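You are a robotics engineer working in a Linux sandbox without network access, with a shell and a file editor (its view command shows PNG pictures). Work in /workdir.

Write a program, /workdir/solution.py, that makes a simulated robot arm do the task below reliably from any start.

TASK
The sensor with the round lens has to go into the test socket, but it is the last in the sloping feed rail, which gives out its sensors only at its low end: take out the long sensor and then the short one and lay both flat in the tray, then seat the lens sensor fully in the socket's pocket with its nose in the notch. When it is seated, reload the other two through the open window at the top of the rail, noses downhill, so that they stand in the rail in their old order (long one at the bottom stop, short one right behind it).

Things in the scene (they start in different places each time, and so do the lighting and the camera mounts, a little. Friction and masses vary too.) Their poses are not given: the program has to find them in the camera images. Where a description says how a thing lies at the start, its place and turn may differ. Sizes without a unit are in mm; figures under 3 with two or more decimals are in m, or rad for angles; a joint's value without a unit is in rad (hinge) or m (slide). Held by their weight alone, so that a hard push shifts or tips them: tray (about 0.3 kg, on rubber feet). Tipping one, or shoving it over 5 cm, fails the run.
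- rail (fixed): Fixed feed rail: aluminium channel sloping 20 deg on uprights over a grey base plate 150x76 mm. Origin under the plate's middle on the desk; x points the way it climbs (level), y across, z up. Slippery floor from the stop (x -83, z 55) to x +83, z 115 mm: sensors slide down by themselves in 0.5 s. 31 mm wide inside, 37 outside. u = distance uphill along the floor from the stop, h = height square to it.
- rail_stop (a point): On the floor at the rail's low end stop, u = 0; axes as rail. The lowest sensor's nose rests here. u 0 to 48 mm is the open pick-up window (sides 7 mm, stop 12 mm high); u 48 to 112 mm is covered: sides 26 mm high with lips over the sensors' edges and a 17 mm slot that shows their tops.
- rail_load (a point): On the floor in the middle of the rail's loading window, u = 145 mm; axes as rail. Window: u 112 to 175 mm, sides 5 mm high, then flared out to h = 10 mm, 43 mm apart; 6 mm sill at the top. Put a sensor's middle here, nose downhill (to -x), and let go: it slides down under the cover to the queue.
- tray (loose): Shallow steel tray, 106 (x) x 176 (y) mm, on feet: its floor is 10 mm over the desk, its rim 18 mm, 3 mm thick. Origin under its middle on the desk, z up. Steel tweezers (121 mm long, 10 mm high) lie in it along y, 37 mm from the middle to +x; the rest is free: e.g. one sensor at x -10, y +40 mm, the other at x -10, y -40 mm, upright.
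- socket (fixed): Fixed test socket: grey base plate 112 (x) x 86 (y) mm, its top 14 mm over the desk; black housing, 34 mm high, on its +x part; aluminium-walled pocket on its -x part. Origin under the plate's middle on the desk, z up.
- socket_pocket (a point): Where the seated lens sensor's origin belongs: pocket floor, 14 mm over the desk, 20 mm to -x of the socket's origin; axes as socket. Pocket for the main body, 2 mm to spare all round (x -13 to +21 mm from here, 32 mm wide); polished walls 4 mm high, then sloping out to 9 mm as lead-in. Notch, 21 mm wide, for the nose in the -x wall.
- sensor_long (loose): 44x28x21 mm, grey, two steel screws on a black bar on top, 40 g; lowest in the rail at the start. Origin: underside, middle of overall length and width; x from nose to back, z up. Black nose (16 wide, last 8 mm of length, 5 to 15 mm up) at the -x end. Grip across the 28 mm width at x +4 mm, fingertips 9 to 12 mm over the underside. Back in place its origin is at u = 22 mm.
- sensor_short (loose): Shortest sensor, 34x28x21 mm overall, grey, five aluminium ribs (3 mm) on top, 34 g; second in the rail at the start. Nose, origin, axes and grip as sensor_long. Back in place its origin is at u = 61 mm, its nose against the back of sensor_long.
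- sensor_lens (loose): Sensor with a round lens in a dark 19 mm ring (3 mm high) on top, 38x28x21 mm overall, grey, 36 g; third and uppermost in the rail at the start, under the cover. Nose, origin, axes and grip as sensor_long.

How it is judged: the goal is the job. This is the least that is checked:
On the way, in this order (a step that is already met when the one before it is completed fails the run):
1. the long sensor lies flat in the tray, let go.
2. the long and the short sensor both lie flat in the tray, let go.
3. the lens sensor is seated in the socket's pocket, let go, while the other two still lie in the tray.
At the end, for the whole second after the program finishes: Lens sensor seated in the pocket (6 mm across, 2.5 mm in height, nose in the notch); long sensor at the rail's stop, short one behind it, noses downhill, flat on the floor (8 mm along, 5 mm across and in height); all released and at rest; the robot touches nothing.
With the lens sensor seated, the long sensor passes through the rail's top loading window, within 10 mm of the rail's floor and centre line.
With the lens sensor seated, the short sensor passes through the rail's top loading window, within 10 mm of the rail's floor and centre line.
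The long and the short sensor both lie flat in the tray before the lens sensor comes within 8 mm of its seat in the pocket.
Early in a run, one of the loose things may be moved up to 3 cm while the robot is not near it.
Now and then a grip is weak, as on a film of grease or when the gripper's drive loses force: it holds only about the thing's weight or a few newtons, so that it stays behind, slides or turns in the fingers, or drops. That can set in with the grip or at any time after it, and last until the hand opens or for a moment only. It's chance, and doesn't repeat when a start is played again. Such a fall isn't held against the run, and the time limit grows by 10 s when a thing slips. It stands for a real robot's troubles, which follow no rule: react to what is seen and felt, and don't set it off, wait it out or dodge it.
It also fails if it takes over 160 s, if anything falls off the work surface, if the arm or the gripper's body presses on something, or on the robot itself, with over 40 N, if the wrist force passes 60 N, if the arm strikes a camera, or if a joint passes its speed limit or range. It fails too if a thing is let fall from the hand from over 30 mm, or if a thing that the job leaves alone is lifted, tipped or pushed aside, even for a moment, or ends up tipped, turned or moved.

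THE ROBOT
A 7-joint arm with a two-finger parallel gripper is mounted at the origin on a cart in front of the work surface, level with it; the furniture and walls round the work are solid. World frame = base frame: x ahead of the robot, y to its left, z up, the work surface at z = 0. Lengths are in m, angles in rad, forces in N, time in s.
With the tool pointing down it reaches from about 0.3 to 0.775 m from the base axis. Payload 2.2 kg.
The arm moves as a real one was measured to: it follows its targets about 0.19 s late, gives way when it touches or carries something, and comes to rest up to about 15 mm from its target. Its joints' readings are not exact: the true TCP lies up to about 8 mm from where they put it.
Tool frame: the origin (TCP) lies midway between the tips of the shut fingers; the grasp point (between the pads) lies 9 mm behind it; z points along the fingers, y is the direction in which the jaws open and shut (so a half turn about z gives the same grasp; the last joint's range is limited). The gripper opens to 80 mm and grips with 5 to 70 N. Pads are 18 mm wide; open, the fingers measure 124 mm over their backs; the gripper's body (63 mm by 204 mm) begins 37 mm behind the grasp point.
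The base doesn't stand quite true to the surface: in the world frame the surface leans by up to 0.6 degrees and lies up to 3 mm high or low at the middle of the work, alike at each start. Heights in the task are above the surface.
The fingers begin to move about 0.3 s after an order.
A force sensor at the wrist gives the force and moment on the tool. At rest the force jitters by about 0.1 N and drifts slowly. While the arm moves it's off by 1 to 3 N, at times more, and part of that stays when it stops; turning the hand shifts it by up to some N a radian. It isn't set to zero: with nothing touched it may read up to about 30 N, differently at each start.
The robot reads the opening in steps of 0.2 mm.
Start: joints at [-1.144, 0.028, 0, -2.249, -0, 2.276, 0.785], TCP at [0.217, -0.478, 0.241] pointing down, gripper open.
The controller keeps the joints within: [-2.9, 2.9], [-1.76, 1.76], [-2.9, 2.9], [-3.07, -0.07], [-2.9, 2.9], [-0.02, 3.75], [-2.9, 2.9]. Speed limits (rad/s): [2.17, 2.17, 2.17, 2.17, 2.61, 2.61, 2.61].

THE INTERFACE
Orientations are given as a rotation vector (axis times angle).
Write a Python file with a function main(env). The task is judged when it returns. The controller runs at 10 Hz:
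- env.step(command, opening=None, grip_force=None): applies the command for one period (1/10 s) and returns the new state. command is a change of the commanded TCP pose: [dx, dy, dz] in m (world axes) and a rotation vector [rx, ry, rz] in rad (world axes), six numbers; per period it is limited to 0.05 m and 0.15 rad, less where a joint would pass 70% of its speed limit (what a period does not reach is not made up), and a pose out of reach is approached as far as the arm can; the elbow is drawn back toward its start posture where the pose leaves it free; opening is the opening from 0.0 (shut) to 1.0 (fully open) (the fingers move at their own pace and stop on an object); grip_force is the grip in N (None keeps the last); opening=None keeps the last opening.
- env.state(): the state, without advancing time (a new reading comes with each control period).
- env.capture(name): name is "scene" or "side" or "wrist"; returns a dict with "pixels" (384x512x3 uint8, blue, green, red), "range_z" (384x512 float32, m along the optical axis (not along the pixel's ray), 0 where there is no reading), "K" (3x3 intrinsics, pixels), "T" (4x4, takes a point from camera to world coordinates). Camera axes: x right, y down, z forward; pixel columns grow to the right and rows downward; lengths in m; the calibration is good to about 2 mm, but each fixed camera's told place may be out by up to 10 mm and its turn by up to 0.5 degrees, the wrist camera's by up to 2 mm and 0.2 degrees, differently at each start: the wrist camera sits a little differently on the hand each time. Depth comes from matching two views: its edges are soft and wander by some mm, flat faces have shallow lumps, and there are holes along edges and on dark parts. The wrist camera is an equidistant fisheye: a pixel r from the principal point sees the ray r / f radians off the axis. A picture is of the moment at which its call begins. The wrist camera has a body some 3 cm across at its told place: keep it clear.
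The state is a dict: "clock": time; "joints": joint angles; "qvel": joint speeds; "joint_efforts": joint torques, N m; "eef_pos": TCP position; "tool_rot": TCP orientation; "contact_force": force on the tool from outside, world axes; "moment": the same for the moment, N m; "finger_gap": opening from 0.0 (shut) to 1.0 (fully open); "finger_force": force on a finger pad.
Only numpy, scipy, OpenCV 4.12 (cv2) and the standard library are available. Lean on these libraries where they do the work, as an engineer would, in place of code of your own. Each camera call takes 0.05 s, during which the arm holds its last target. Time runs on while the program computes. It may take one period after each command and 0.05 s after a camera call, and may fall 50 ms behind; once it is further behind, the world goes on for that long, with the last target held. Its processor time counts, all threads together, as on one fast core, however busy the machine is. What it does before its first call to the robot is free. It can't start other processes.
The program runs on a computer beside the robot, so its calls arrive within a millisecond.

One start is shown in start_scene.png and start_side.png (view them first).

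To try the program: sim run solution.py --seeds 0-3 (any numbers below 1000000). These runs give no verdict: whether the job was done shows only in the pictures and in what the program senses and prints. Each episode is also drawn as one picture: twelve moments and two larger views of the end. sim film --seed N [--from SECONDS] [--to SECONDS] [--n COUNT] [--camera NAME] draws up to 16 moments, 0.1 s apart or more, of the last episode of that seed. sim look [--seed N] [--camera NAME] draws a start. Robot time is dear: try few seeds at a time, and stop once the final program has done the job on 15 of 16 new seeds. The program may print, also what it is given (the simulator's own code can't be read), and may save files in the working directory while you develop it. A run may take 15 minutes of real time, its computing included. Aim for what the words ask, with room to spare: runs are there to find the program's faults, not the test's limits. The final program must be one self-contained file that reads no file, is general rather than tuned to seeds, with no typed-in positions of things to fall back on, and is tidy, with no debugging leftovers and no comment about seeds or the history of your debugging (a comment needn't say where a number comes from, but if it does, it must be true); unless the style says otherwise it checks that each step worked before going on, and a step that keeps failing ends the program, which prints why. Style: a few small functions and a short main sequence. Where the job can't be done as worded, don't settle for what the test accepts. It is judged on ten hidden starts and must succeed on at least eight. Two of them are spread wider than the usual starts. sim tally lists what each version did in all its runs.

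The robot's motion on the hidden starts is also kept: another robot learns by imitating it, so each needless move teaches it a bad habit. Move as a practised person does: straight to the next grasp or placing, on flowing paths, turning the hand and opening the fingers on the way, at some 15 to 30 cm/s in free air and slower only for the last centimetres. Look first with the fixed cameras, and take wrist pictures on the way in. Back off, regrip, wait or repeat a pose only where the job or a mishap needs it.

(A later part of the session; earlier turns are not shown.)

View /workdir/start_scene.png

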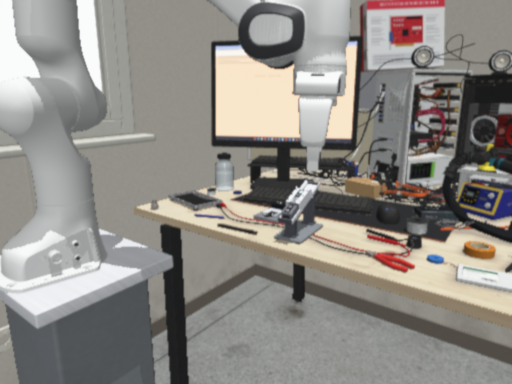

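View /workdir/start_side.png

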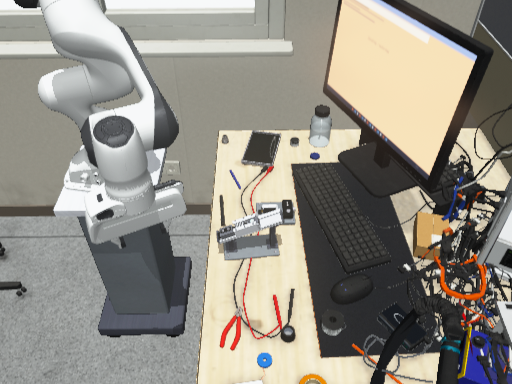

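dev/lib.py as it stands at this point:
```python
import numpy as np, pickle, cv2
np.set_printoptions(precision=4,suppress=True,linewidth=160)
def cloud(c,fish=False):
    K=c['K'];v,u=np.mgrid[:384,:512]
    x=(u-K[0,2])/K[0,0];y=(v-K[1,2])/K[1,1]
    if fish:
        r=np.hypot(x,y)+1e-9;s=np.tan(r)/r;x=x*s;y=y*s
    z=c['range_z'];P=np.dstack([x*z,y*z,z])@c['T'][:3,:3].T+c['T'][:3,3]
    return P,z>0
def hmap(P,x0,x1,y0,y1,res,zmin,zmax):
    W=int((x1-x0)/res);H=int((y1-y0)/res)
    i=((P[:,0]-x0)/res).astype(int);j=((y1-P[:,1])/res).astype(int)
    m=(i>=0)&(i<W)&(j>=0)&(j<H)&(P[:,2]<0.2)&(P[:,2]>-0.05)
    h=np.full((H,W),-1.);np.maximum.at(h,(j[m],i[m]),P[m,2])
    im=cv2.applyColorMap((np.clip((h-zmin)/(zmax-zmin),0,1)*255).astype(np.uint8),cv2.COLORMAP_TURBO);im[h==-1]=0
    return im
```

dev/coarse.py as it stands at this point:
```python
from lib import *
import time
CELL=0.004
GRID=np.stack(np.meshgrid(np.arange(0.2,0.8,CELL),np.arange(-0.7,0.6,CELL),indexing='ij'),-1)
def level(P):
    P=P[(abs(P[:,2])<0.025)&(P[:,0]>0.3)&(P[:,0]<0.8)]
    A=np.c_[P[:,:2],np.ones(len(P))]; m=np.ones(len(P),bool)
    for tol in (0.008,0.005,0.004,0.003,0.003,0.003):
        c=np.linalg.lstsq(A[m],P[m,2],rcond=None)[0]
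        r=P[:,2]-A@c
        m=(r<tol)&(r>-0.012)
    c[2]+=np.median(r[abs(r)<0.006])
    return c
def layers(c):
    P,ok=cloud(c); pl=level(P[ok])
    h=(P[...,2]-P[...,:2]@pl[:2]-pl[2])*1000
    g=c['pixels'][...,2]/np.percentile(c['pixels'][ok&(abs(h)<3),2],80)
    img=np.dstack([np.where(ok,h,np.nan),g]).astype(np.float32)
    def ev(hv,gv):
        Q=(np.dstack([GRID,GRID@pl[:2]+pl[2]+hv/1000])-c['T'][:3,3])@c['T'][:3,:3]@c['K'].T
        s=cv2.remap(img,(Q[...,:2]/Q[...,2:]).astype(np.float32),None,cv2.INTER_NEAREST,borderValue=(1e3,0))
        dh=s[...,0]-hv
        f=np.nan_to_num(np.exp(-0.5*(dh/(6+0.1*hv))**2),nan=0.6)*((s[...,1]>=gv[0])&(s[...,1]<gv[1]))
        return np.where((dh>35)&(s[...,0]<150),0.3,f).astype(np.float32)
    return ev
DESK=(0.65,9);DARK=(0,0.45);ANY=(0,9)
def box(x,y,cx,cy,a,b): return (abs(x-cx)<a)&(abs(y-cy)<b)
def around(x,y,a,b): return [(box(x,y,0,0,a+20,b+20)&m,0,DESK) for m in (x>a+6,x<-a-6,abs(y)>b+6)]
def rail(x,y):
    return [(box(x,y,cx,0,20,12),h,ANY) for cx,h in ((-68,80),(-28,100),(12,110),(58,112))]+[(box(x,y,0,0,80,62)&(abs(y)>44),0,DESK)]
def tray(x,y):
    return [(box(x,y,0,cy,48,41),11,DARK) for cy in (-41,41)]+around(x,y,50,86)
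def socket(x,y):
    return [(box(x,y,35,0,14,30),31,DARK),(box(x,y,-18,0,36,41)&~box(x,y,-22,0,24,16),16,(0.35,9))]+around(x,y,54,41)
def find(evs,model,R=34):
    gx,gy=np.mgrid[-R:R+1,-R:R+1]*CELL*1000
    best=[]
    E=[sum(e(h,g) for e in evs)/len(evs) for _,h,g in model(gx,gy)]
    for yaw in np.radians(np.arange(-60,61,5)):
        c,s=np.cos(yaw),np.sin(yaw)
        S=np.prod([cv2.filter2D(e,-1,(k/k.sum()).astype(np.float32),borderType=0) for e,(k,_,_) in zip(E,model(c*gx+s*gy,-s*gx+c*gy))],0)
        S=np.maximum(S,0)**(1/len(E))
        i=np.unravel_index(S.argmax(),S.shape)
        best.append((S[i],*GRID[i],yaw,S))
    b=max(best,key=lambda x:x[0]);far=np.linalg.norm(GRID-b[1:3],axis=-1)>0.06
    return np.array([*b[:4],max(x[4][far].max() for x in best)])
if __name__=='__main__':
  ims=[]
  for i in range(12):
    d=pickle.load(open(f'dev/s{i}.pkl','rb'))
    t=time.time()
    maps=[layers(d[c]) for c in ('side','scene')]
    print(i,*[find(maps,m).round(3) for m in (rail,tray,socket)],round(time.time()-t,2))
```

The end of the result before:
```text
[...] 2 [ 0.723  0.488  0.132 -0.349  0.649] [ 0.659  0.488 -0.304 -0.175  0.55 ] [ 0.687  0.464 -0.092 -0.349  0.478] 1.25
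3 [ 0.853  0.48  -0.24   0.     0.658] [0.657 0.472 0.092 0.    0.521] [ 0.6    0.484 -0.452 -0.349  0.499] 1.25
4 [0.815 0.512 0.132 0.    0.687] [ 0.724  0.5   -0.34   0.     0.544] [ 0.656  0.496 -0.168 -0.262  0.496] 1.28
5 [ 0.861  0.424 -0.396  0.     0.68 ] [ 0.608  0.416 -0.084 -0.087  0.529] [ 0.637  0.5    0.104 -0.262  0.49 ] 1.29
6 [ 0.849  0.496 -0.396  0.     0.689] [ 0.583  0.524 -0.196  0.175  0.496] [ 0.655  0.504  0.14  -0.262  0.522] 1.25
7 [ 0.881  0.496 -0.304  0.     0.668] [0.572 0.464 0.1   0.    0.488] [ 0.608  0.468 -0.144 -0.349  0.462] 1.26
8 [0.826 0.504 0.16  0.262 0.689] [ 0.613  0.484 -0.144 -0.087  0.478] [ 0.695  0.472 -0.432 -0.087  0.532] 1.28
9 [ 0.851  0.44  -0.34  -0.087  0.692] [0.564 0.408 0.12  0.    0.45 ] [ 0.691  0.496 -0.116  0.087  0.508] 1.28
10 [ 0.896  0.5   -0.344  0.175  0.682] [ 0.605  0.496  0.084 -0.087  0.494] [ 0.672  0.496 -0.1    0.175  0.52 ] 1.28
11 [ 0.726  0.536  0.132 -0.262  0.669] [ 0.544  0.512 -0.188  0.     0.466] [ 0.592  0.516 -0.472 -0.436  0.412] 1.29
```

```bash
cd /workdir; cat > dev/v3.py <<'E'
from coarse import *
rows=[]
for cam in ('side','scene'):
  ims=[]
  for i in (0,6,9,11):
    d=pickle.load(open(f'dev/s{i}.pkl','rb'));c=d[cam]
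    P,ok=cloud(c); pl=level(P[ok]); print(cam,i,pl)
    h=(P[...,2]-P[...,:2]@pl[:2]-pl[2])*1000
    hc=cv2.applyColorMap((np.clip((h+10)/50,0,1)*255).astype(np.uint8),cv2.COLORMAP_TURBO);hc[~ok]=0
    Q=(np.dstack([GRID,GRID@pl[:2]+pl[2]+0.01])-c['T'][:3,3])@c['T'][:3,:3]@c['K'].T
    for im in (c['pixels'],hc):
        s=cv2.remap(im,(Q[...,:2]/Q[...,2:]).astype(np.float32),None,cv2.INTER_NEAREST)
        ims.append(cv2.resize(np.rot90(s[25:105,35:245]).copy(),None,fx=3,fy=3,interpolation=0))
  rows.append(np.hstack(ims))
cv2.imwrite('dev/a.png',np.vstack(rows))
E
python3 dev/v3.py
```

View /workdir/dev/a.png

```text
side 0 [-0.0039  0.0071 -0.0046]
side 6 [ 0.0112  0.0039 -0.0033]
side 9 [ 0.0011  0.0057 -0.0001]
side 11 [0.0069 0.0044 0.0007]
scene 0 [ 0.0155  0.0063 -0.0038]
scene 6 [ 0.0164  0.0062 -0.0002]
scene 9 [ 0.021   0.0046 -0.0038]
scene 11 [ 0.013   0.0042 -0.0098]
```

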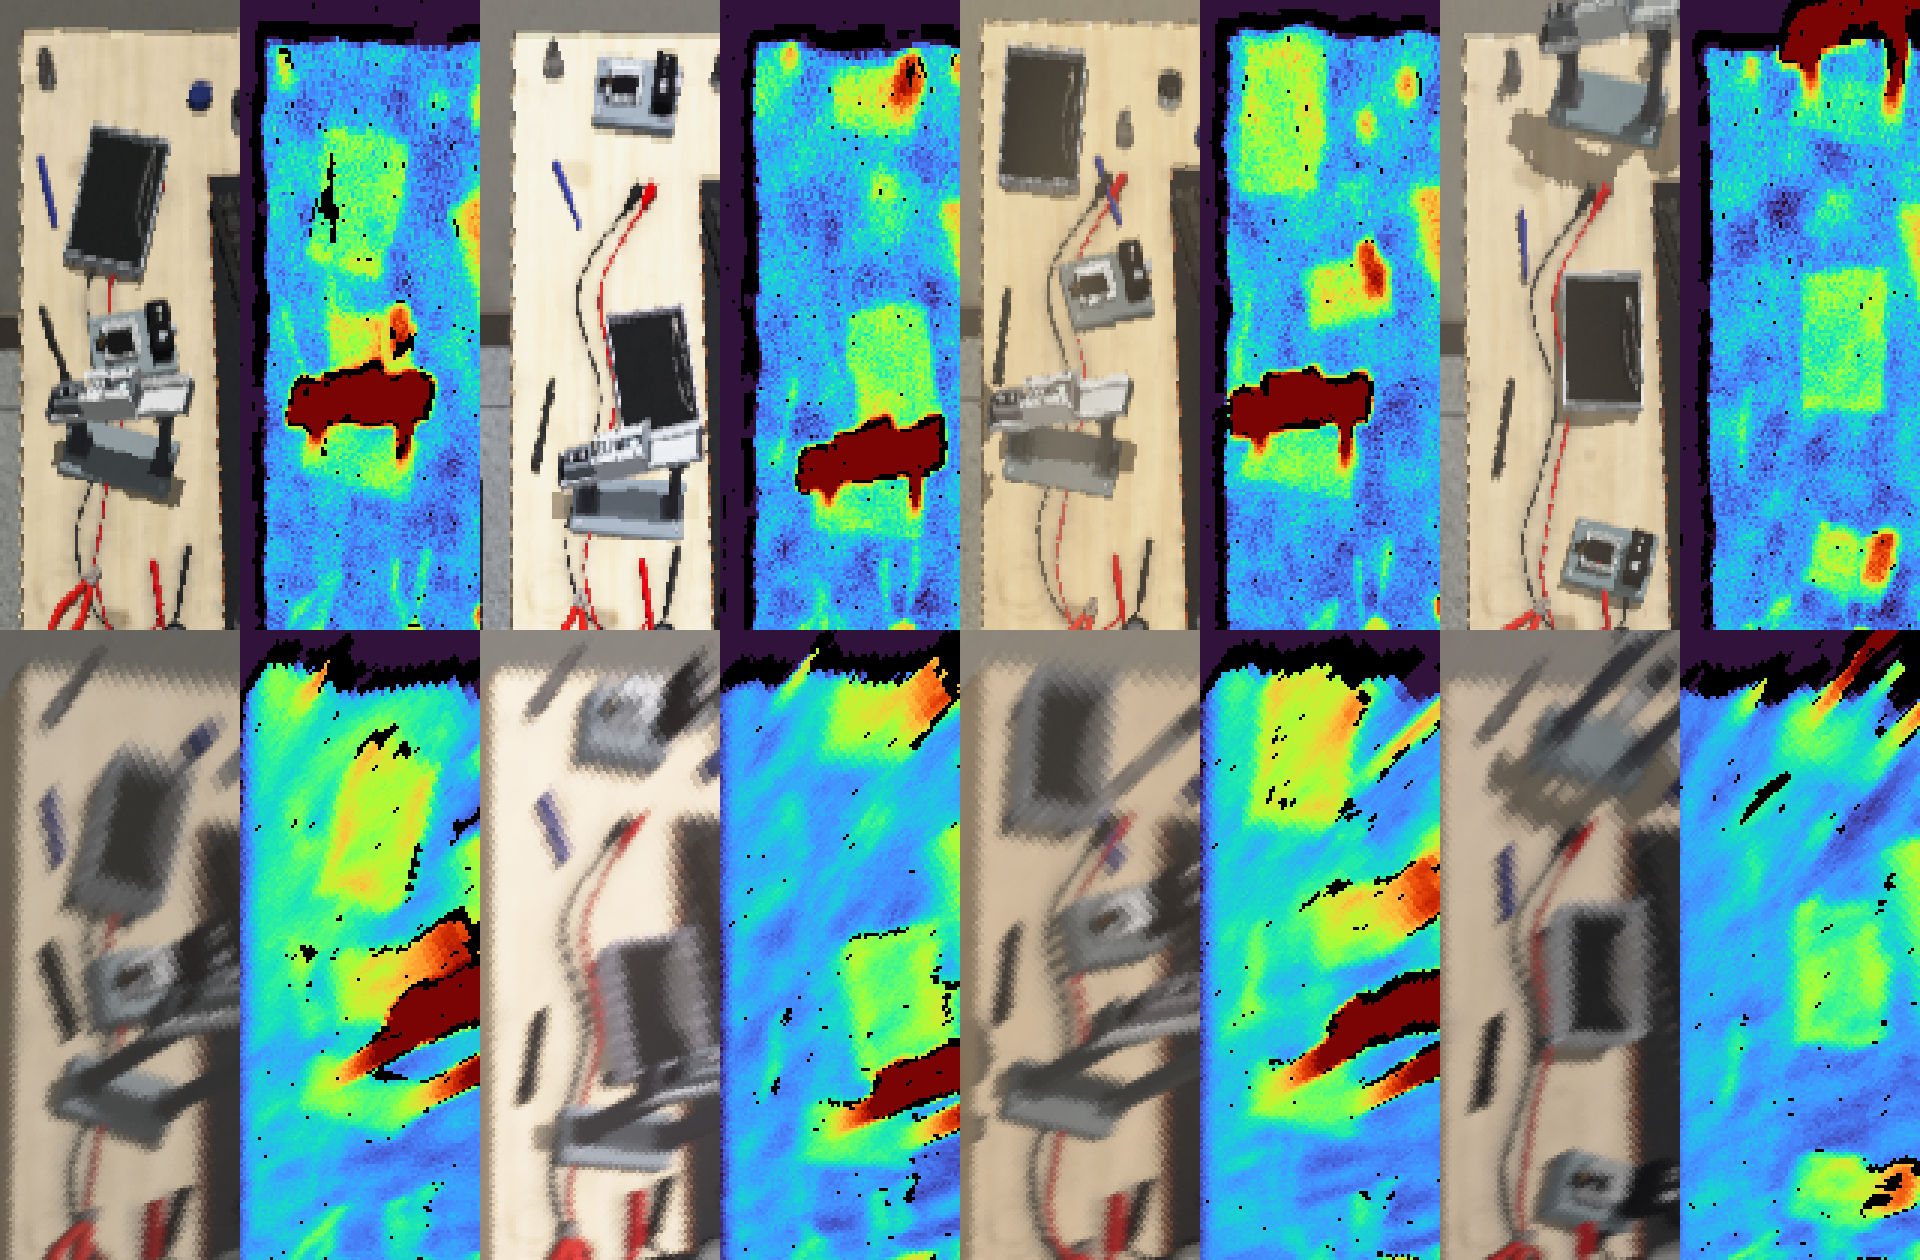

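```bash
cd /workdir; python3 - <<'E'
s=open('dev/coarse.py').read()
a=s.index("        f=np.nan_to_num"); b=s.index("def find")
s=s[:a]+'''        f=np.nan_to_num(np.exp(-0.5*(dh/(7+0.05*hv))**2),nan=0.6)*((s[...,1]>=gv[0])&(s[...,1]<gv[1]))
        if hv==0: f[~(dh>-15)]=0.7
        return np.where((dh>35)&(s[...,0]<150),0.3,f).astype(np.float32)
    return ev
DESK=(0.8,9);DARK=(0,0.5);ANY=(0,9);GREY=(0.25,0.85)
def box(x,y,cx,cy,a,b): return (abs(x-cx)<a)&(abs(y-cy)<b)
def around(x,y,a,b): return [(box(x,y,0,0,a+18,b+18)&m,0,DESK) for m in (x>a+3,x<-a-3,abs(y)>b+3)]
def rail(x,y):
    return [(box(x,y,cx,0,20,16),h,ANY) for cx,h in ((-68,78),(-28,100),(2,110),(58,110))]+[(box(x,y,0,0,75,38),8,(0,0.8)),(box(x,y,0,0,75,56)&(abs(y)>41),0,DESK)]
def tray(x,y):
    return [(box(x,y,0,cy,50,43),13,DARK) for cy in (-43,43)]+around(x,y,53,88)
def socket(x,y):
    return [(box(x,y,32,0,14,30),31,DARK),(box(x,y,-20,0,36,43),15,(0.3,9)),(box(x,y,0,0,56,43)&~box(x,y,10,0,56,30),14,(0,0.85))]+around(x,y,56,43)
'''+s[b:]
s=s.replace("('side','scene')","('side',)")
open('dev/coarse.py','w').write(s)
E
python3 dev/coarse.py
```

```text
0 [ 0.761  0.46  -0.332 -0.262  0.694] [ 0.741  0.452  0.    -0.175  0.666] [ 0.611  0.476 -0.176  0.087  0.472] 1.35
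1 [ 0.81   0.5   -0.136  0.349  0.685] [0.813 0.468 0.144 0.    0.621] [ 0.746  0.484 -0.356 -0.087  0.508] 1.33
2 [0.696 0.344 0.548 0.    0.695] [ 0.78   0.488 -0.3   -0.175  0.654] [ 0.709  0.468 -0.092 -0.262  0.502] 1.29
3 [ 0.793  0.476 -0.244  0.087  0.694] [0.757 0.472 0.104 0.    0.645] [ 0.691  0.488 -0.452 -0.262  0.552] 1.31
4 [0.764 0.512 0.128 0.    0.694] [ 0.818  0.5   -0.344  0.     0.625] [ 0.722  0.496 -0.172 -0.175  0.547] 1.35
5 [ 0.783  0.424 -0.4    0.     0.692] [ 0.695  0.412 -0.088 -0.087  0.583] [ 0.697  0.5    0.108 -0.262  0.52 ] 1.32
6 [ 0.8    0.5   -0.4    0.     0.707] [ 0.709  0.524 -0.192  0.087  0.573] [ 0.706  0.508  0.14  -0.087  0.511] 1.32
7 [ 0.804  0.5   -0.3    0.     0.693] [ 0.72   0.468  0.148 -0.087  0.624] [ 0.634  0.472 -0.132  0.175  0.508] 1.32
8 [0.781 0.496 0.156 0.262 0.702] [ 0.747  0.48  -0.148 -0.087  0.593] [ 0.765  0.476 -0.432 -0.087  0.581] 1.34
9 [ 0.792  0.44  -0.336 -0.175  0.693] [ 0.764  0.408  0.12  -0.087  0.596] [ 0.755  0.496 -0.108  0.175  0.63 ] 1.34
10 [ 0.828  0.504 -0.344  0.262  0.694] [ 0.759  0.492  0.092 -0.175  0.573] [ 0.718  0.496 -0.096  0.175  0.481] 1.35
11 [0.711 0.472 0.54  0.    0.7  ] [ 0.671  0.512 -0.192  0.     0.587] [ 0.684  0.524 -0.472 -0.262  0.442] 1.32
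```

```bash
cd /workdir; cat > dev/fly.py <<'E'
import numpy as np, pickle
from scipy.spatial.transform import Rotation as Ro
def main(env):
    st=env.state(); cp=st['eef_pos'].copy(); cR=Ro.from_rotvec(st['tool_rot']); log=[];pics=[]
    def go(p,R,T,hold=8,op=None):
        nonlocal cp,cR
        p0,R0=cp.copy(),cR; n=int(T*10)
        for k in range(1,n+1+hold):
            t=min(1,k/n); s=t*t*(3-2*t)
            q=p0+(np.array(p)-p0)*s; Q=Ro.from_rotvec((R*R0.inv()).as_rotvec()*s)*R0
            st=env.step(np.r_[q-cp,(Q*cR.inv()).as_rotvec()],op); cp,cR=q,Q
            log.append((cp,cR.as_rotvec(),st))
        c=env.capture('wrist'); c['st']=st; pics.append(c)
        print(np.round((st['eef_pos']-cp)*1000,1),np.degrees((Ro.from_rotvec(st['tool_rot'])*cR.inv()).as_rotvec()).round(2),st['joints'].round(2),st['contact_force'].round(1))
    D=Ro.from_euler('x',np.pi)
    Z=lambda a:Ro.from_euler('z',a)
    so=np.array([0.484,-0.356,0]); Rs=Z(-0.087)
    for h in (0.12,0.07,0.045): go(so+Rs.apply([-0.016,0,h]),Rs*D,1.6 if h>0.1 else 0.7,op=0.6)
    go(so+[-0.05,0,0.17],Rs*D,1,0)
    ra=np.array([0.5,-0.136,0]); Rr=Z(0.3); Rt=Rr*Ro.from_euler('y',-np.radians(20)); o=ra+Rr.apply([-0.083,0,0.055])
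    for h in (0.12,0.08,0.05): go(o+Rt.apply([0.026,0,h]),Rt*D,1.6 if h>0.1 else 0.7)
    go(o+Rt.apply([0.149,0,0.07]),Rt*D,1,op=0.35)
    tr=np.array([0.468,0.144,0])
    go(tr+[-0.01,-0.04,0.16],D,1.5,op=0)
    for h in (0.1,0.05): go(tr+[-0.01,-0.04,h],D,0.7,op=0.6)
    for d in ([0.002,0,0],[0.004,0,0],[0.004,0.002,0],[0.004,0.004,0],[0.004,0.004,0.002],[0.004,0.004,0.004],[0,0,0]):
        go(tr+[-0.01,-0.04,0.05]+d,D,0.1)
    pickle.dump((log,pics),open('/workdir/dev/fly.pkl','wb'))
E
sim run dev/fly.py --seeds 1; cat > dev/v4.py <<'E'
from lib import *
log,pics=pickle.load(open('dev/fly.pkl','rb'))
ims=[pics[i]['pixels'] for i in (0,1,2,4,5,6,7,8,10)]
cv2.imwrite('dev/a.png',np.vstack([np.hstack(ims[i:i+3]) for i in (0,3,6)]))
E
python3 dev/v4.py
```

View /workdir/dev/a.png

```text
seed 1: ran (27.4 s)
  peaks (forces smoothed over 0.04 s; joint_speed as a share of its limit): {'wrist_N': 1.01, 'joint_speed': 0.52}
  printed:
    [-4.8  3.6 -0.1] [ 0.35  0.66 -0.56] [-0.81  0.39  0.17 -2.09 -0.11  2.47  0.31] [ 0.9 -4.4 -2.3]
    [-4.6  3.1 -0.2] [ 0.22  0.79 -0.34] [-0.74  0.5   0.09 -2.09 -0.09  2.57  0.29] [ 1.1 -4.2 -2.6]
    [-4.9  3.5  1.3] [ 0.31  0.76 -0.34] [-0.71  0.55  0.05 -2.08 -0.06  2.61  0.27] [ 1.  -4.5 -1.8]
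    [ 13.4  -5.8 -16.1] [-1.04 -0.18 -0.28] [-0.71  0.3   0.03 -2.13 -0.03  2.45  0.22] [ 0.8 -3.6 -1.1]
    [ 2.  -0.5 -3.6] [ 0.8   0.99 -0.04] [-0.47 -0.13  0.09 -2.71  0.68  2.76 -0.51] [ 0.6 -4.4 -2. ]
    [-4.6  2.5 -0.4] [0.65 0.76 0.11] [-0.37 -0.01  0.04 -2.69  0.84  2.86 -0.64] [ 1.1 -4.5 -2.1]
    [-4.2  2.4  0.2] [0.76 0.63 0.27] [-0.35  0.1   0.06 -2.64  1.01  2.91 -0.77] [ 1.  -4.7 -2.3]
    [-3.8  0.8 -0.9] [-0.45 -0.67  0.21] [-0.28  0.13  0.06 -2.44  0.56  2.84 -0.25] [ 0.9 -4.3 -2.2]
    [-0.3 -0.6 -6. ] [ 0.69 -0.44  0.3 ] [ 0.09  0.04  0.13 -2.51  0.01  2.56  0.99] [ 0.5 -4.6 -2.2]
    [-4.8 -1.9 -1.8] [0.24 1.08 0.27] [ 0.14  0.18  0.08 -2.51 -0.01  2.67  1.01] [ 1.2 -4.4 -2.2]
    [-5.2 -1.9  0.4] [0.29 0.93 0.22] [ 0.17  0.32  0.04 -2.49 -0.02  2.8   1.01] [ 1.2 -5.  -2.3]
    [-5.2 -2.1  1.3] [0.2  0.72 0.23] [ 0.18  0.32  0.04 -2.49 -0.02  2.8   1.01] [ 0.8 -5.  -2.5]
    [-5.3 -2.2  1.9] [0.14 0.55 0.22] [ 0.18  0.32  0.03 -2.49 -0.02  2.8   1.01] [ 0.8 -5.1 -2.1]
    [-5.2 -2.6  1.8] [0.07 0.51 0.45] [ 0.19  0.32  0.03 -2.49 -0.02  2.8   1.01] [ 1.  -4.7 -2.2]
    [-5.1 -2.9  1.8] [0.03 0.47 0.62] [ 0.2   0.32  0.02 -2.48 -0.02  2.8   1.01] [ 0.9 -4.2 -1.9]
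    [-4.3 -2.7  0.2] [0.01 0.39 0.64] [ 0.2   0.32  0.02 -2.48 -0.02  2.8   1.01] [ 1.  -4.2 -2.1]
    [-3.6 -2.6 -1.4] [-0.    0.31  0.65] [ 0.2   0.32  0.02 -2.48 -0.02  2.8   1.01] [ 1.1 -4.2 -2.2]
    [ 0.  -1.1  1.4] [-0.12  0.45  0.42] [ 0.2   0.32  0.02 -2.48 -0.02  2.8   1.01] [ 1.3 -4.4 -2.3]
seed 1 drawn, picture: /workdir/pics/film_13_1.png
1 run
```

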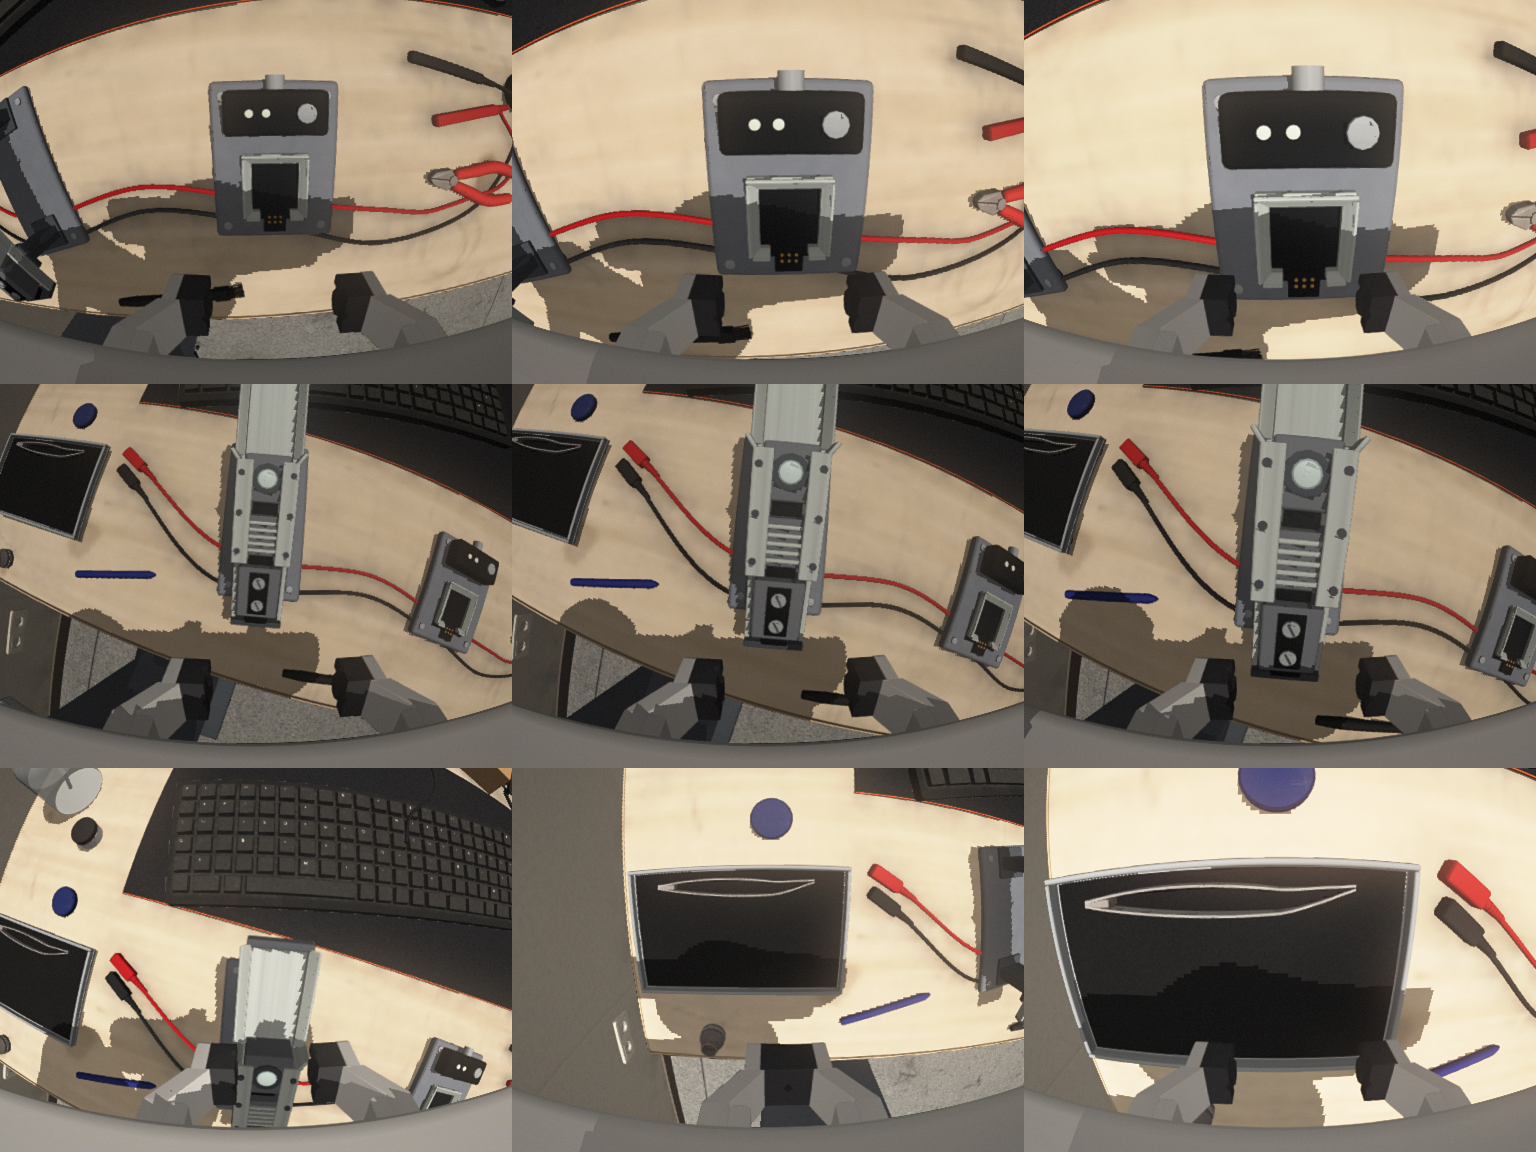

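```bash
cd /workdir; cat >> dev/lib.py <<'E'
from scipy.spatial.transform import Rotation as Ro
def TT(p,R):
    T=np.eye(4);T[:3,:3]=R.as_matrix();T[:3,3]=p;return T
def proj(c,P):
    Q=(P-c['T'][:3,3])@c['T'][:3,:3];r=np.hypot(Q[...,0],Q[...,1])+1e-12
    return (Q[...,:2]*(np.arctan2(r,Q[...,2])/r)[...,None]*c['K'][0,0]+c['K'][:2,2]).astype(np.float32)
def ortho(c,T,z,xr,yr,zr,s=5):
    x,y=np.meshgrid(np.arange(xr[0],xr[1],1/s),np.arange(yr[1],yr[0],-1/s))
    uv=proj(c,np.dstack([x,y,x*0+z])/1000@T[:3,:3].T+T[:3,3])
    P,ok=cloud(c,True);h=((P-T[:3,3])@T[:3,2])*1000
    hc=cv2.applyColorMap((np.clip((h-zr[0])/(zr[1]-zr[0]),0,1)*255).astype(np.uint8),cv2.COLORMAP_TURBO);hc[~ok]=0
    out=[cv2.remap(c['pixels'],uv,None,cv2.INTER_CUBIC),cv2.remap(hc,uv,None,0)]
    for o in out:
        for gx in range(-200,200,10):
            for gy in range(-200,200,10):
                cv2.circle(o,(int((gx-xr[0])*s),int((yr[1]-gy)*s)),3 if gx==gy==0 else 1,(0,0,255) if gx*gy==0 else (0,255,0),-1)
    return np.hstack(out)
E
cat > dev/v4.py <<'E'
from lib import *
log,pics=pickle.load(open('dev/fly.pkl','rb'))
Z=lambda a:Ro.from_euler('z',a)
Ts=TT([0.484,-0.356,0],Z(-0.087))
Rr=Z(0.3);Tr=TT(np.array([0.5,-0.136,0])+Rr.apply([-0.083,0,0.055]),Rr*Ro.from_euler('y',-np.radians(20)))
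ims=[ortho(pics[i],Ts,14,(-95,95),(-50,50),(-5,40)) for i in (0,2)]+[ortho(pics[i],Tr,z,(-15,175),(-30,30),(-10,35)) for i,z in ((4,26),(6,26),(7,0))]
cv2.imwrite('dev/a.png',np.vstack(ims))
for c in pics[:11]:
    st=c['st'];print((np.linalg.inv(TT(st['eef_pos'],Ro.from_rotvec(st['tool_rot'])))@c['T'])[:3].ravel())
for k in list(range(24,40))+list(range(54,105)):
    cp,cr,st=log[k];print(k,round(st['clock'],2),(cp*1000).round(1),((st['eef_pos']-log[k-2][0])*1000).round(1),((st['eef_pos']-log[k-1][0])*1000).round(1),st['contact_force'].round(1))
print([round(l[2]['finger_gap'],2) for l in log[:15]])
E
python3 dev/v4.py
```

View /workdir/dev/a.png

```text
[-0.0005 -0.9429 -0.3331  0.0732  1.     -0.0002 -0.0008 -0.0098  0.0007 -0.3331  0.9429 -0.0918]
[-0.0005 -0.9429 -0.3331  0.0732  1.     -0.0002 -0.0008 -0.0098  0.0007 -0.3331  0.9429 -0.0918]
[-0.0005 -0.9429 -0.3331  0.0732  1.     -0.0002 -0.0008 -0.0098  0.0007 -0.3331  0.9429 -0.0918]
[-0.0005 -0.9429 -0.3331  0.0732  1.     -0.0002 -0.0008 -0.0098  0.0007 -0.3331  0.9429 -0.0918]
[-0.0005 -0.9429 -0.3331  0.0732  1.     -0.0002 -0.0008 -0.0098  0.0007 -0.3331  0.9429 -0.0918]
[-0.0005 -0.9429 -0.3331  0.0732  1.     -0.0002 -0.0008 -0.0098  0.0007 -0.3331  0.9429 -0.0918]
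[-0.0005 -0.9429 -0.3331  0.0732  1.     -0.0002 -0.0008 -0.0098  0.0007 -0.3331  0.9429 -0.0918]
[-0.0005 -0.9429 -0.3331  0.0732  1.     -0.0002 -0.0008 -0.0098  0.0007 -0.3331  0.9429 -0.0918]
[-0.0005 -0.9429 -0.3331  0.0732  1.     -0.0002 -0.0008 -0.0098  0.0007 -0.3331  0.9429 -0.0918]
[-0.0005 -0.9429 -0.3331  0.0732  1.     -0.0002 -0.0008 -0.0098  0.0007 -0.3331  0.9429 -0.0918]
[-0.0005 -0.9429 -0.3331  0.0732  1.     -0.0002 -0.0008 -0.0098  0.0007 -0.3331  0.9429 -0.0918]
24 2.55 [ 468.1 -354.6  117.2] [-4.9  3.4 -0.3] [-4.9  3.4 -0.3] [ 0.8 -4.3 -2.5]
25 2.65 [ 468.1 -354.6  110.1] [-5.1  3.3 -0.5] [-5.1  3.3  2.2] [ 0.8 -4.2 -2.1]
26 2.75 [ 468.1 -354.6  100.3] [-5.   2.9  0.4] [-5.   2.9  7.6] [ 0.9 -4.5 -1.7]
27 2.85 [ 468.1 -354.6   89.7] [-4.8  2.8  2.2] [-4.8  2.8 12. ] [ 1.2 -4.7 -1.6]
28 2.95 [ 468.1 -354.6   79.9] [-4.8  2.9  3. ] [-4.8  2.9 13.6] [ 0.2 -4.8 -1.7]
29 3.05 [ 468.1 -354.6   72.8] [-5.2  3.4  2.5] [-5.2  3.4 12.3] [ 1.1 -5.1 -2.6]
30 3.15 [ 468.1 -354.6   70. ] [-5.9  4.   1.5] [-5.9  4.   8.6] [ 1.2 -4.3 -2.4]
31 3.25 [ 468.1 -354.6   70. ] [-6.5  4.5  0.5] [-6.5  4.5  3.2] [ 1.3 -4.1 -3.5]
32 3.35 [ 468.1 -354.6   70. ] [-6.5  4.3 -0.7] [-6.5  4.3 -0.7] [ 0.4 -4.7 -2.9]
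33 3.45 [ 468.1 -354.6   70. ] [-6.1  3.9 -1.1] [-6.1  3.9 -1.1] [ 0.6 -4.2 -2. ]
34 3.55 [ 468.1 -354.6   70. ] [-5.2  3.4 -0.5] [-5.2  3.4 -0.5] [ 1.3 -4.1 -2.5]
35 3.65 [ 468.1 -354.6   70. ] [-4.7  3.1 -0.1] [-4.7  3.1 -0.1] [ 1.2 -4.3 -2.6]
36 3.75 [ 468.1 -354.6   70. ] [-4.6  3.  -0. ] [-4.6  3.  -0. ] [ 1.3 -4.2 -2.6]
37 3.85 [ 468.1 -354.6   70. ] [-4.6  3.  -0.1] [-4.6  3.  -0.1] [ 1.1 -4.1 -2.7]
38 3.95 [ 468.1 -354.6   70. ] [-4.6  3.1 -0.2] [-4.6  3.1 -0.2] [ 1.1 -4.2 -2.6]
39 4.1 [ 468.1 -354.6   68.6] [-4.6  3.1 -0.3] [-4.6  3.1 -0.3] [ 1.  -4.2 -2.7]
54 5.65 [ 467.1 -354.6   48.5] [-4.9  3.5  1.2] [-4.9  3.5  1.2] [ 1.  -4.4 -2. ]
55 5.75 [ 464.5 -354.8   58. ] [-4.8  3.3  1.4] [-3.8  3.3 -2.1] [ 1.  -4.1 -2. ]
56 5.85 [ 460.7 -354.9   72. ] [-3.5  2.2 -1. ] [ -0.9   2.3 -10.5] [ 1.  -4.6 -2.7]
57 5.95 [ 456.1 -355.1   89. ] [ 0.1 -0.3 -5.5] [  3.9  -0.2 -19.5] [ 0.3 -4.2 -3.5]
58 6.05 [ 451.  -355.3  107.5] [ 4.7 -3.7 -8.7] [  9.4  -3.5 -25.7] [ 1.7 -5.3 -2.5]
59 6.15 [ 446.  -355.5  126. ] [ 7.9 -5.9 -9.6] [ 13.   -5.7 -28.1] [ 1.4 -4.4 -3. ]
60 6.25 [ 441.4 -355.7  143. ] [ 9.9 -7.  -8.5] [ 14.9  -6.8 -27. ] [ 1.1 -4.  -1.9]
61 6.35 [ 437.5 -355.9  157. ] [10.8 -7.1 -6.3] [ 15.4  -6.9 -23.3] [ 0.4 -4.8 -2.5]
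62 6.45 [ 435.  -356.   166.5] [10.7 -6.7 -4.3] [ 14.5  -6.5 -18.3] [ 1.5 -4.7 -2.1]
63 6.55 [ 434. -356.  170.] [ 9.9 -5.9 -3.1] [ 12.5  -5.8 -12.6] [ 0.8 -3.6 -1.1]
64 6.7 [ 433.7 -353.9  170.1] [ 7.6 -4.5  0. ] [ 8.5 -4.5 -3.5] [ 0.1 -5.3 -1.1]
65 6.8 [ 432.7 -347.8  170.3] [ 6.8 -3.  -2. ] [ 7.1 -5.1 -2.1] [ 1.1 -4.5 -2.2]
66 6.9 [ 431.3 -338.4  170.6] [ 4.7 -2.5 -3.7] [ 5.6 -8.5 -3.9] [ 1.2 -4.9 -2.6]
67 7.0 [ 429.4 -326.2  171. ] [ 3.1 -3.3 -5.9] [  4.5 -12.7  -6.2] [ 1.1 -5.3 -2.4]
68 7.1 [ 427.2 -311.8  171.5] [ 3.8 -4.2 -7.2] [  5.7 -16.4  -7.6] [ 0.5 -4.9 -2. ]
69 7.2 [ 424.8 -295.7  172.1] [ 5.5 -4.3 -7.7] [  7.7 -18.7  -8.2] [ 0.6 -4.8 -2.7]
70 7.3 [ 422.1 -278.5  172.7] [ 7.  -3.9 -7.7] [  9.5 -19.9  -8.3] [ 1.  -5.6 -2.9]
71 7.4 [ 419.4 -260.7  173.3] [ 7.9 -3.3 -7.5] [ 10.5 -20.5  -8.1] [ 0.9 -5.2 -2.2]
72 7.5 [ 416.7 -242.9  173.9] [ 8.4 -2.7 -7.1] [ 11.1 -20.5  -7.7] [ 1.  -5.1 -1.4]
73 7.6 [ 414.1 -225.7  174.5] [ 8.5 -1.9 -6.8] [ 11.2 -19.7  -7.4] [ 0.8 -4.5 -2.6]
74 7.7 [ 411.6 -209.6  175.1] [ 8.3 -1.2 -6.5] [ 10.9 -18.5  -7.1] [ 0.7 -4.9 -1.8]
75 7.8 [ 409.4 -195.2  175.6] [ 7.8 -0.7 -6.2] [ 10.2 -16.8  -6.8] [ 0.2 -4.6 -1.2]
76 7.9 [ 407.5 -183.   176. ] [ 7.  -0.5 -6. ] [  9.2 -15.   -6.5] [ 0.4 -4.2 -1.9]
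77 8.0 [ 406.1 -173.6  176.4] [ 6.1 -0.5 -5.7] [  8.  -12.7  -6.1] [ 0.3 -4.  -1.9]
78 8.1 [ 405.2 -167.6  176.6] [ 5.4 -0.3 -5.4] [ 6.8 -9.7 -5.7] [ 0.2 -4.1 -1.8]
79 8.2 [ 404.8 -165.4  176.7] [ 4.7  0.1 -5. ] [ 5.7 -6.  -5.2] [ 0.7 -3.2 -2.6]
80 8.3 [ 404.8 -165.4  176.7] [ 4.   0.3 -4.6] [ 4.4 -1.9 -4.7] [ 0.3 -3.8 -1.7]
81 8.4 [ 404.8 -165.4  176.7] [ 3.1  0.5 -4.2] [ 3.1  0.5 -4.2] [ 0.8 -4.2 -2. ]
82 8.5 [ 404.8 -165.4  176.7] [ 2.3  0.5 -3.9] [ 2.3  0.5 -3.9] [ 0.7 -4.4 -2. ]
83 8.6 [ 404.8 -165.4  176.7] [ 2.  -0.2 -3.8] [ 2.  -0.2 -3.8] [ 0.5 -4.3 -2.2]
84 8.7 [ 404.8 -165.4  176.7] [ 1.8 -0.7 -3.7] [ 1.8 -0.7 -3.7] [ 0.6 -4.5 -2.1]
85 8.8 [ 404.8 -165.4  176.7] [ 1.9 -0.7 -3.7] [ 1.9 -0.7 -3.7] [ 0.6 -4.4 -2.2]
86 8.9 [ 404.8 -165.4  176.7] [ 2.  -0.6 -3.6] [ 2.  -0.6 -3.6] [ 0.6 -4.4 -2. ]
87 9.0 [ 404.8 -165.4  176.7] [ 2.  -0.5 -3.6] [ 2.  -0.5 -3.6] [ 0.6 -4.4 -2. ]
88 9.15 [ 405.6 -165.2  174.6] [ 2.1 -0.4 -3.6] [ 2.1 -0.4 -3.6] [ 0.7 -4.5 -2. ]
89 9.25 [ 407.4 -164.6  169.2] [ 2.1 -0.3 -3.7] [ 1.3 -0.5 -1.6] [ 0.8 -4.5 -2. ]
90 9.35 [ 410.  -163.8  161.9] [ 1.3  0.1 -2.1] [-0.6 -0.5  3.3] [ 0.5 -4.5 -1.7]
91 9.45 [ 412.8 -163.   153.9] [0.1 0.9 1. ] [-2.5  0.1  8.4] [ 0.6 -4.4 -1.7]
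92 9.55 [ 415.3 -162.2  146.5] [-1.8  2.   3. ] [-4.6  1.1 11. ] [ 1.1 -4.  -1.5]
93 9.65 [ 417.2 -161.6  141.2] [-4.6  3.3  3. ] [-7.2  2.5 10.4] [ 0.9 -4.7 -1.9]
94 9.75 [ 417.9 -161.4  139.1] [-6.6  4.2  2.4] [-8.5  3.6  7.8] [ 0.4 -4.2 -1.7]
95 9.85 [ 417.9 -161.4  139.1] [-7.1  4.4  1.7] [-7.8  4.1  3.8] [ 0.7 -4.5 -2.3]
96 9.95 [ 417.9 -161.4  139.1] [-6.5  4.   0.3] [-6.5  4.   0.3] [ 0.7 -4.5 -2.8]
97 10.05 [ 417.9 -161.4  139.1] [-5.5  3.4 -0.9] [-5.5  3.4 -0.9] [ 1.1 -4.5 -2.1]
98 10.15 [ 417.9 -161.4  139.1] [-5.   2.8 -0.7] [-5.   2.8 -0.7] [ 0.9 -4.6 -1.7]
99 10.25 [ 417.9 -161.4  139.1] [-4.7  2.4 -0.4] [-4.7  2.4 -0.4] [ 1.1 -4.7 -2.1]
100 10.35 [ 417.9 -161.4  139.1] [-4.7  2.4 -0.4] [-4.7  2.4 -0.4] [ 1.  -4.7 -2.1]
101 10.45 [ 417.9 -161.4  139.1] [-4.7  2.4 -0.4] [-4.7  2.4 -0.4] [ 1.1 -4.6 -2. ]
102 10.55 [ 417.9 -161.4  139.1] [-4.6  2.5 -0.4] [-4.6  2.5 -0.4] [ 1.1 -4.5 -2.1]
103 10.7 [ 418.5 -161.2  137.5] [-4.6  2.5 -0.4] [-4.6  2.5 -0.4] [ 1.1 -4.6 -2.1]
104 10.8 [ 419.9 -160.8  133.5] [-4.6  2.7 -0.4] [-5.1  2.5  1.1] [ 1.  -4.5 -1.9]
[1.0, 1.0, 1.0, 0.92, 0.8, 0.68, 0.61, 0.6, 0.6, 0.6, 0.6, 0.6, 0.6, 0.6, 0.6]
```

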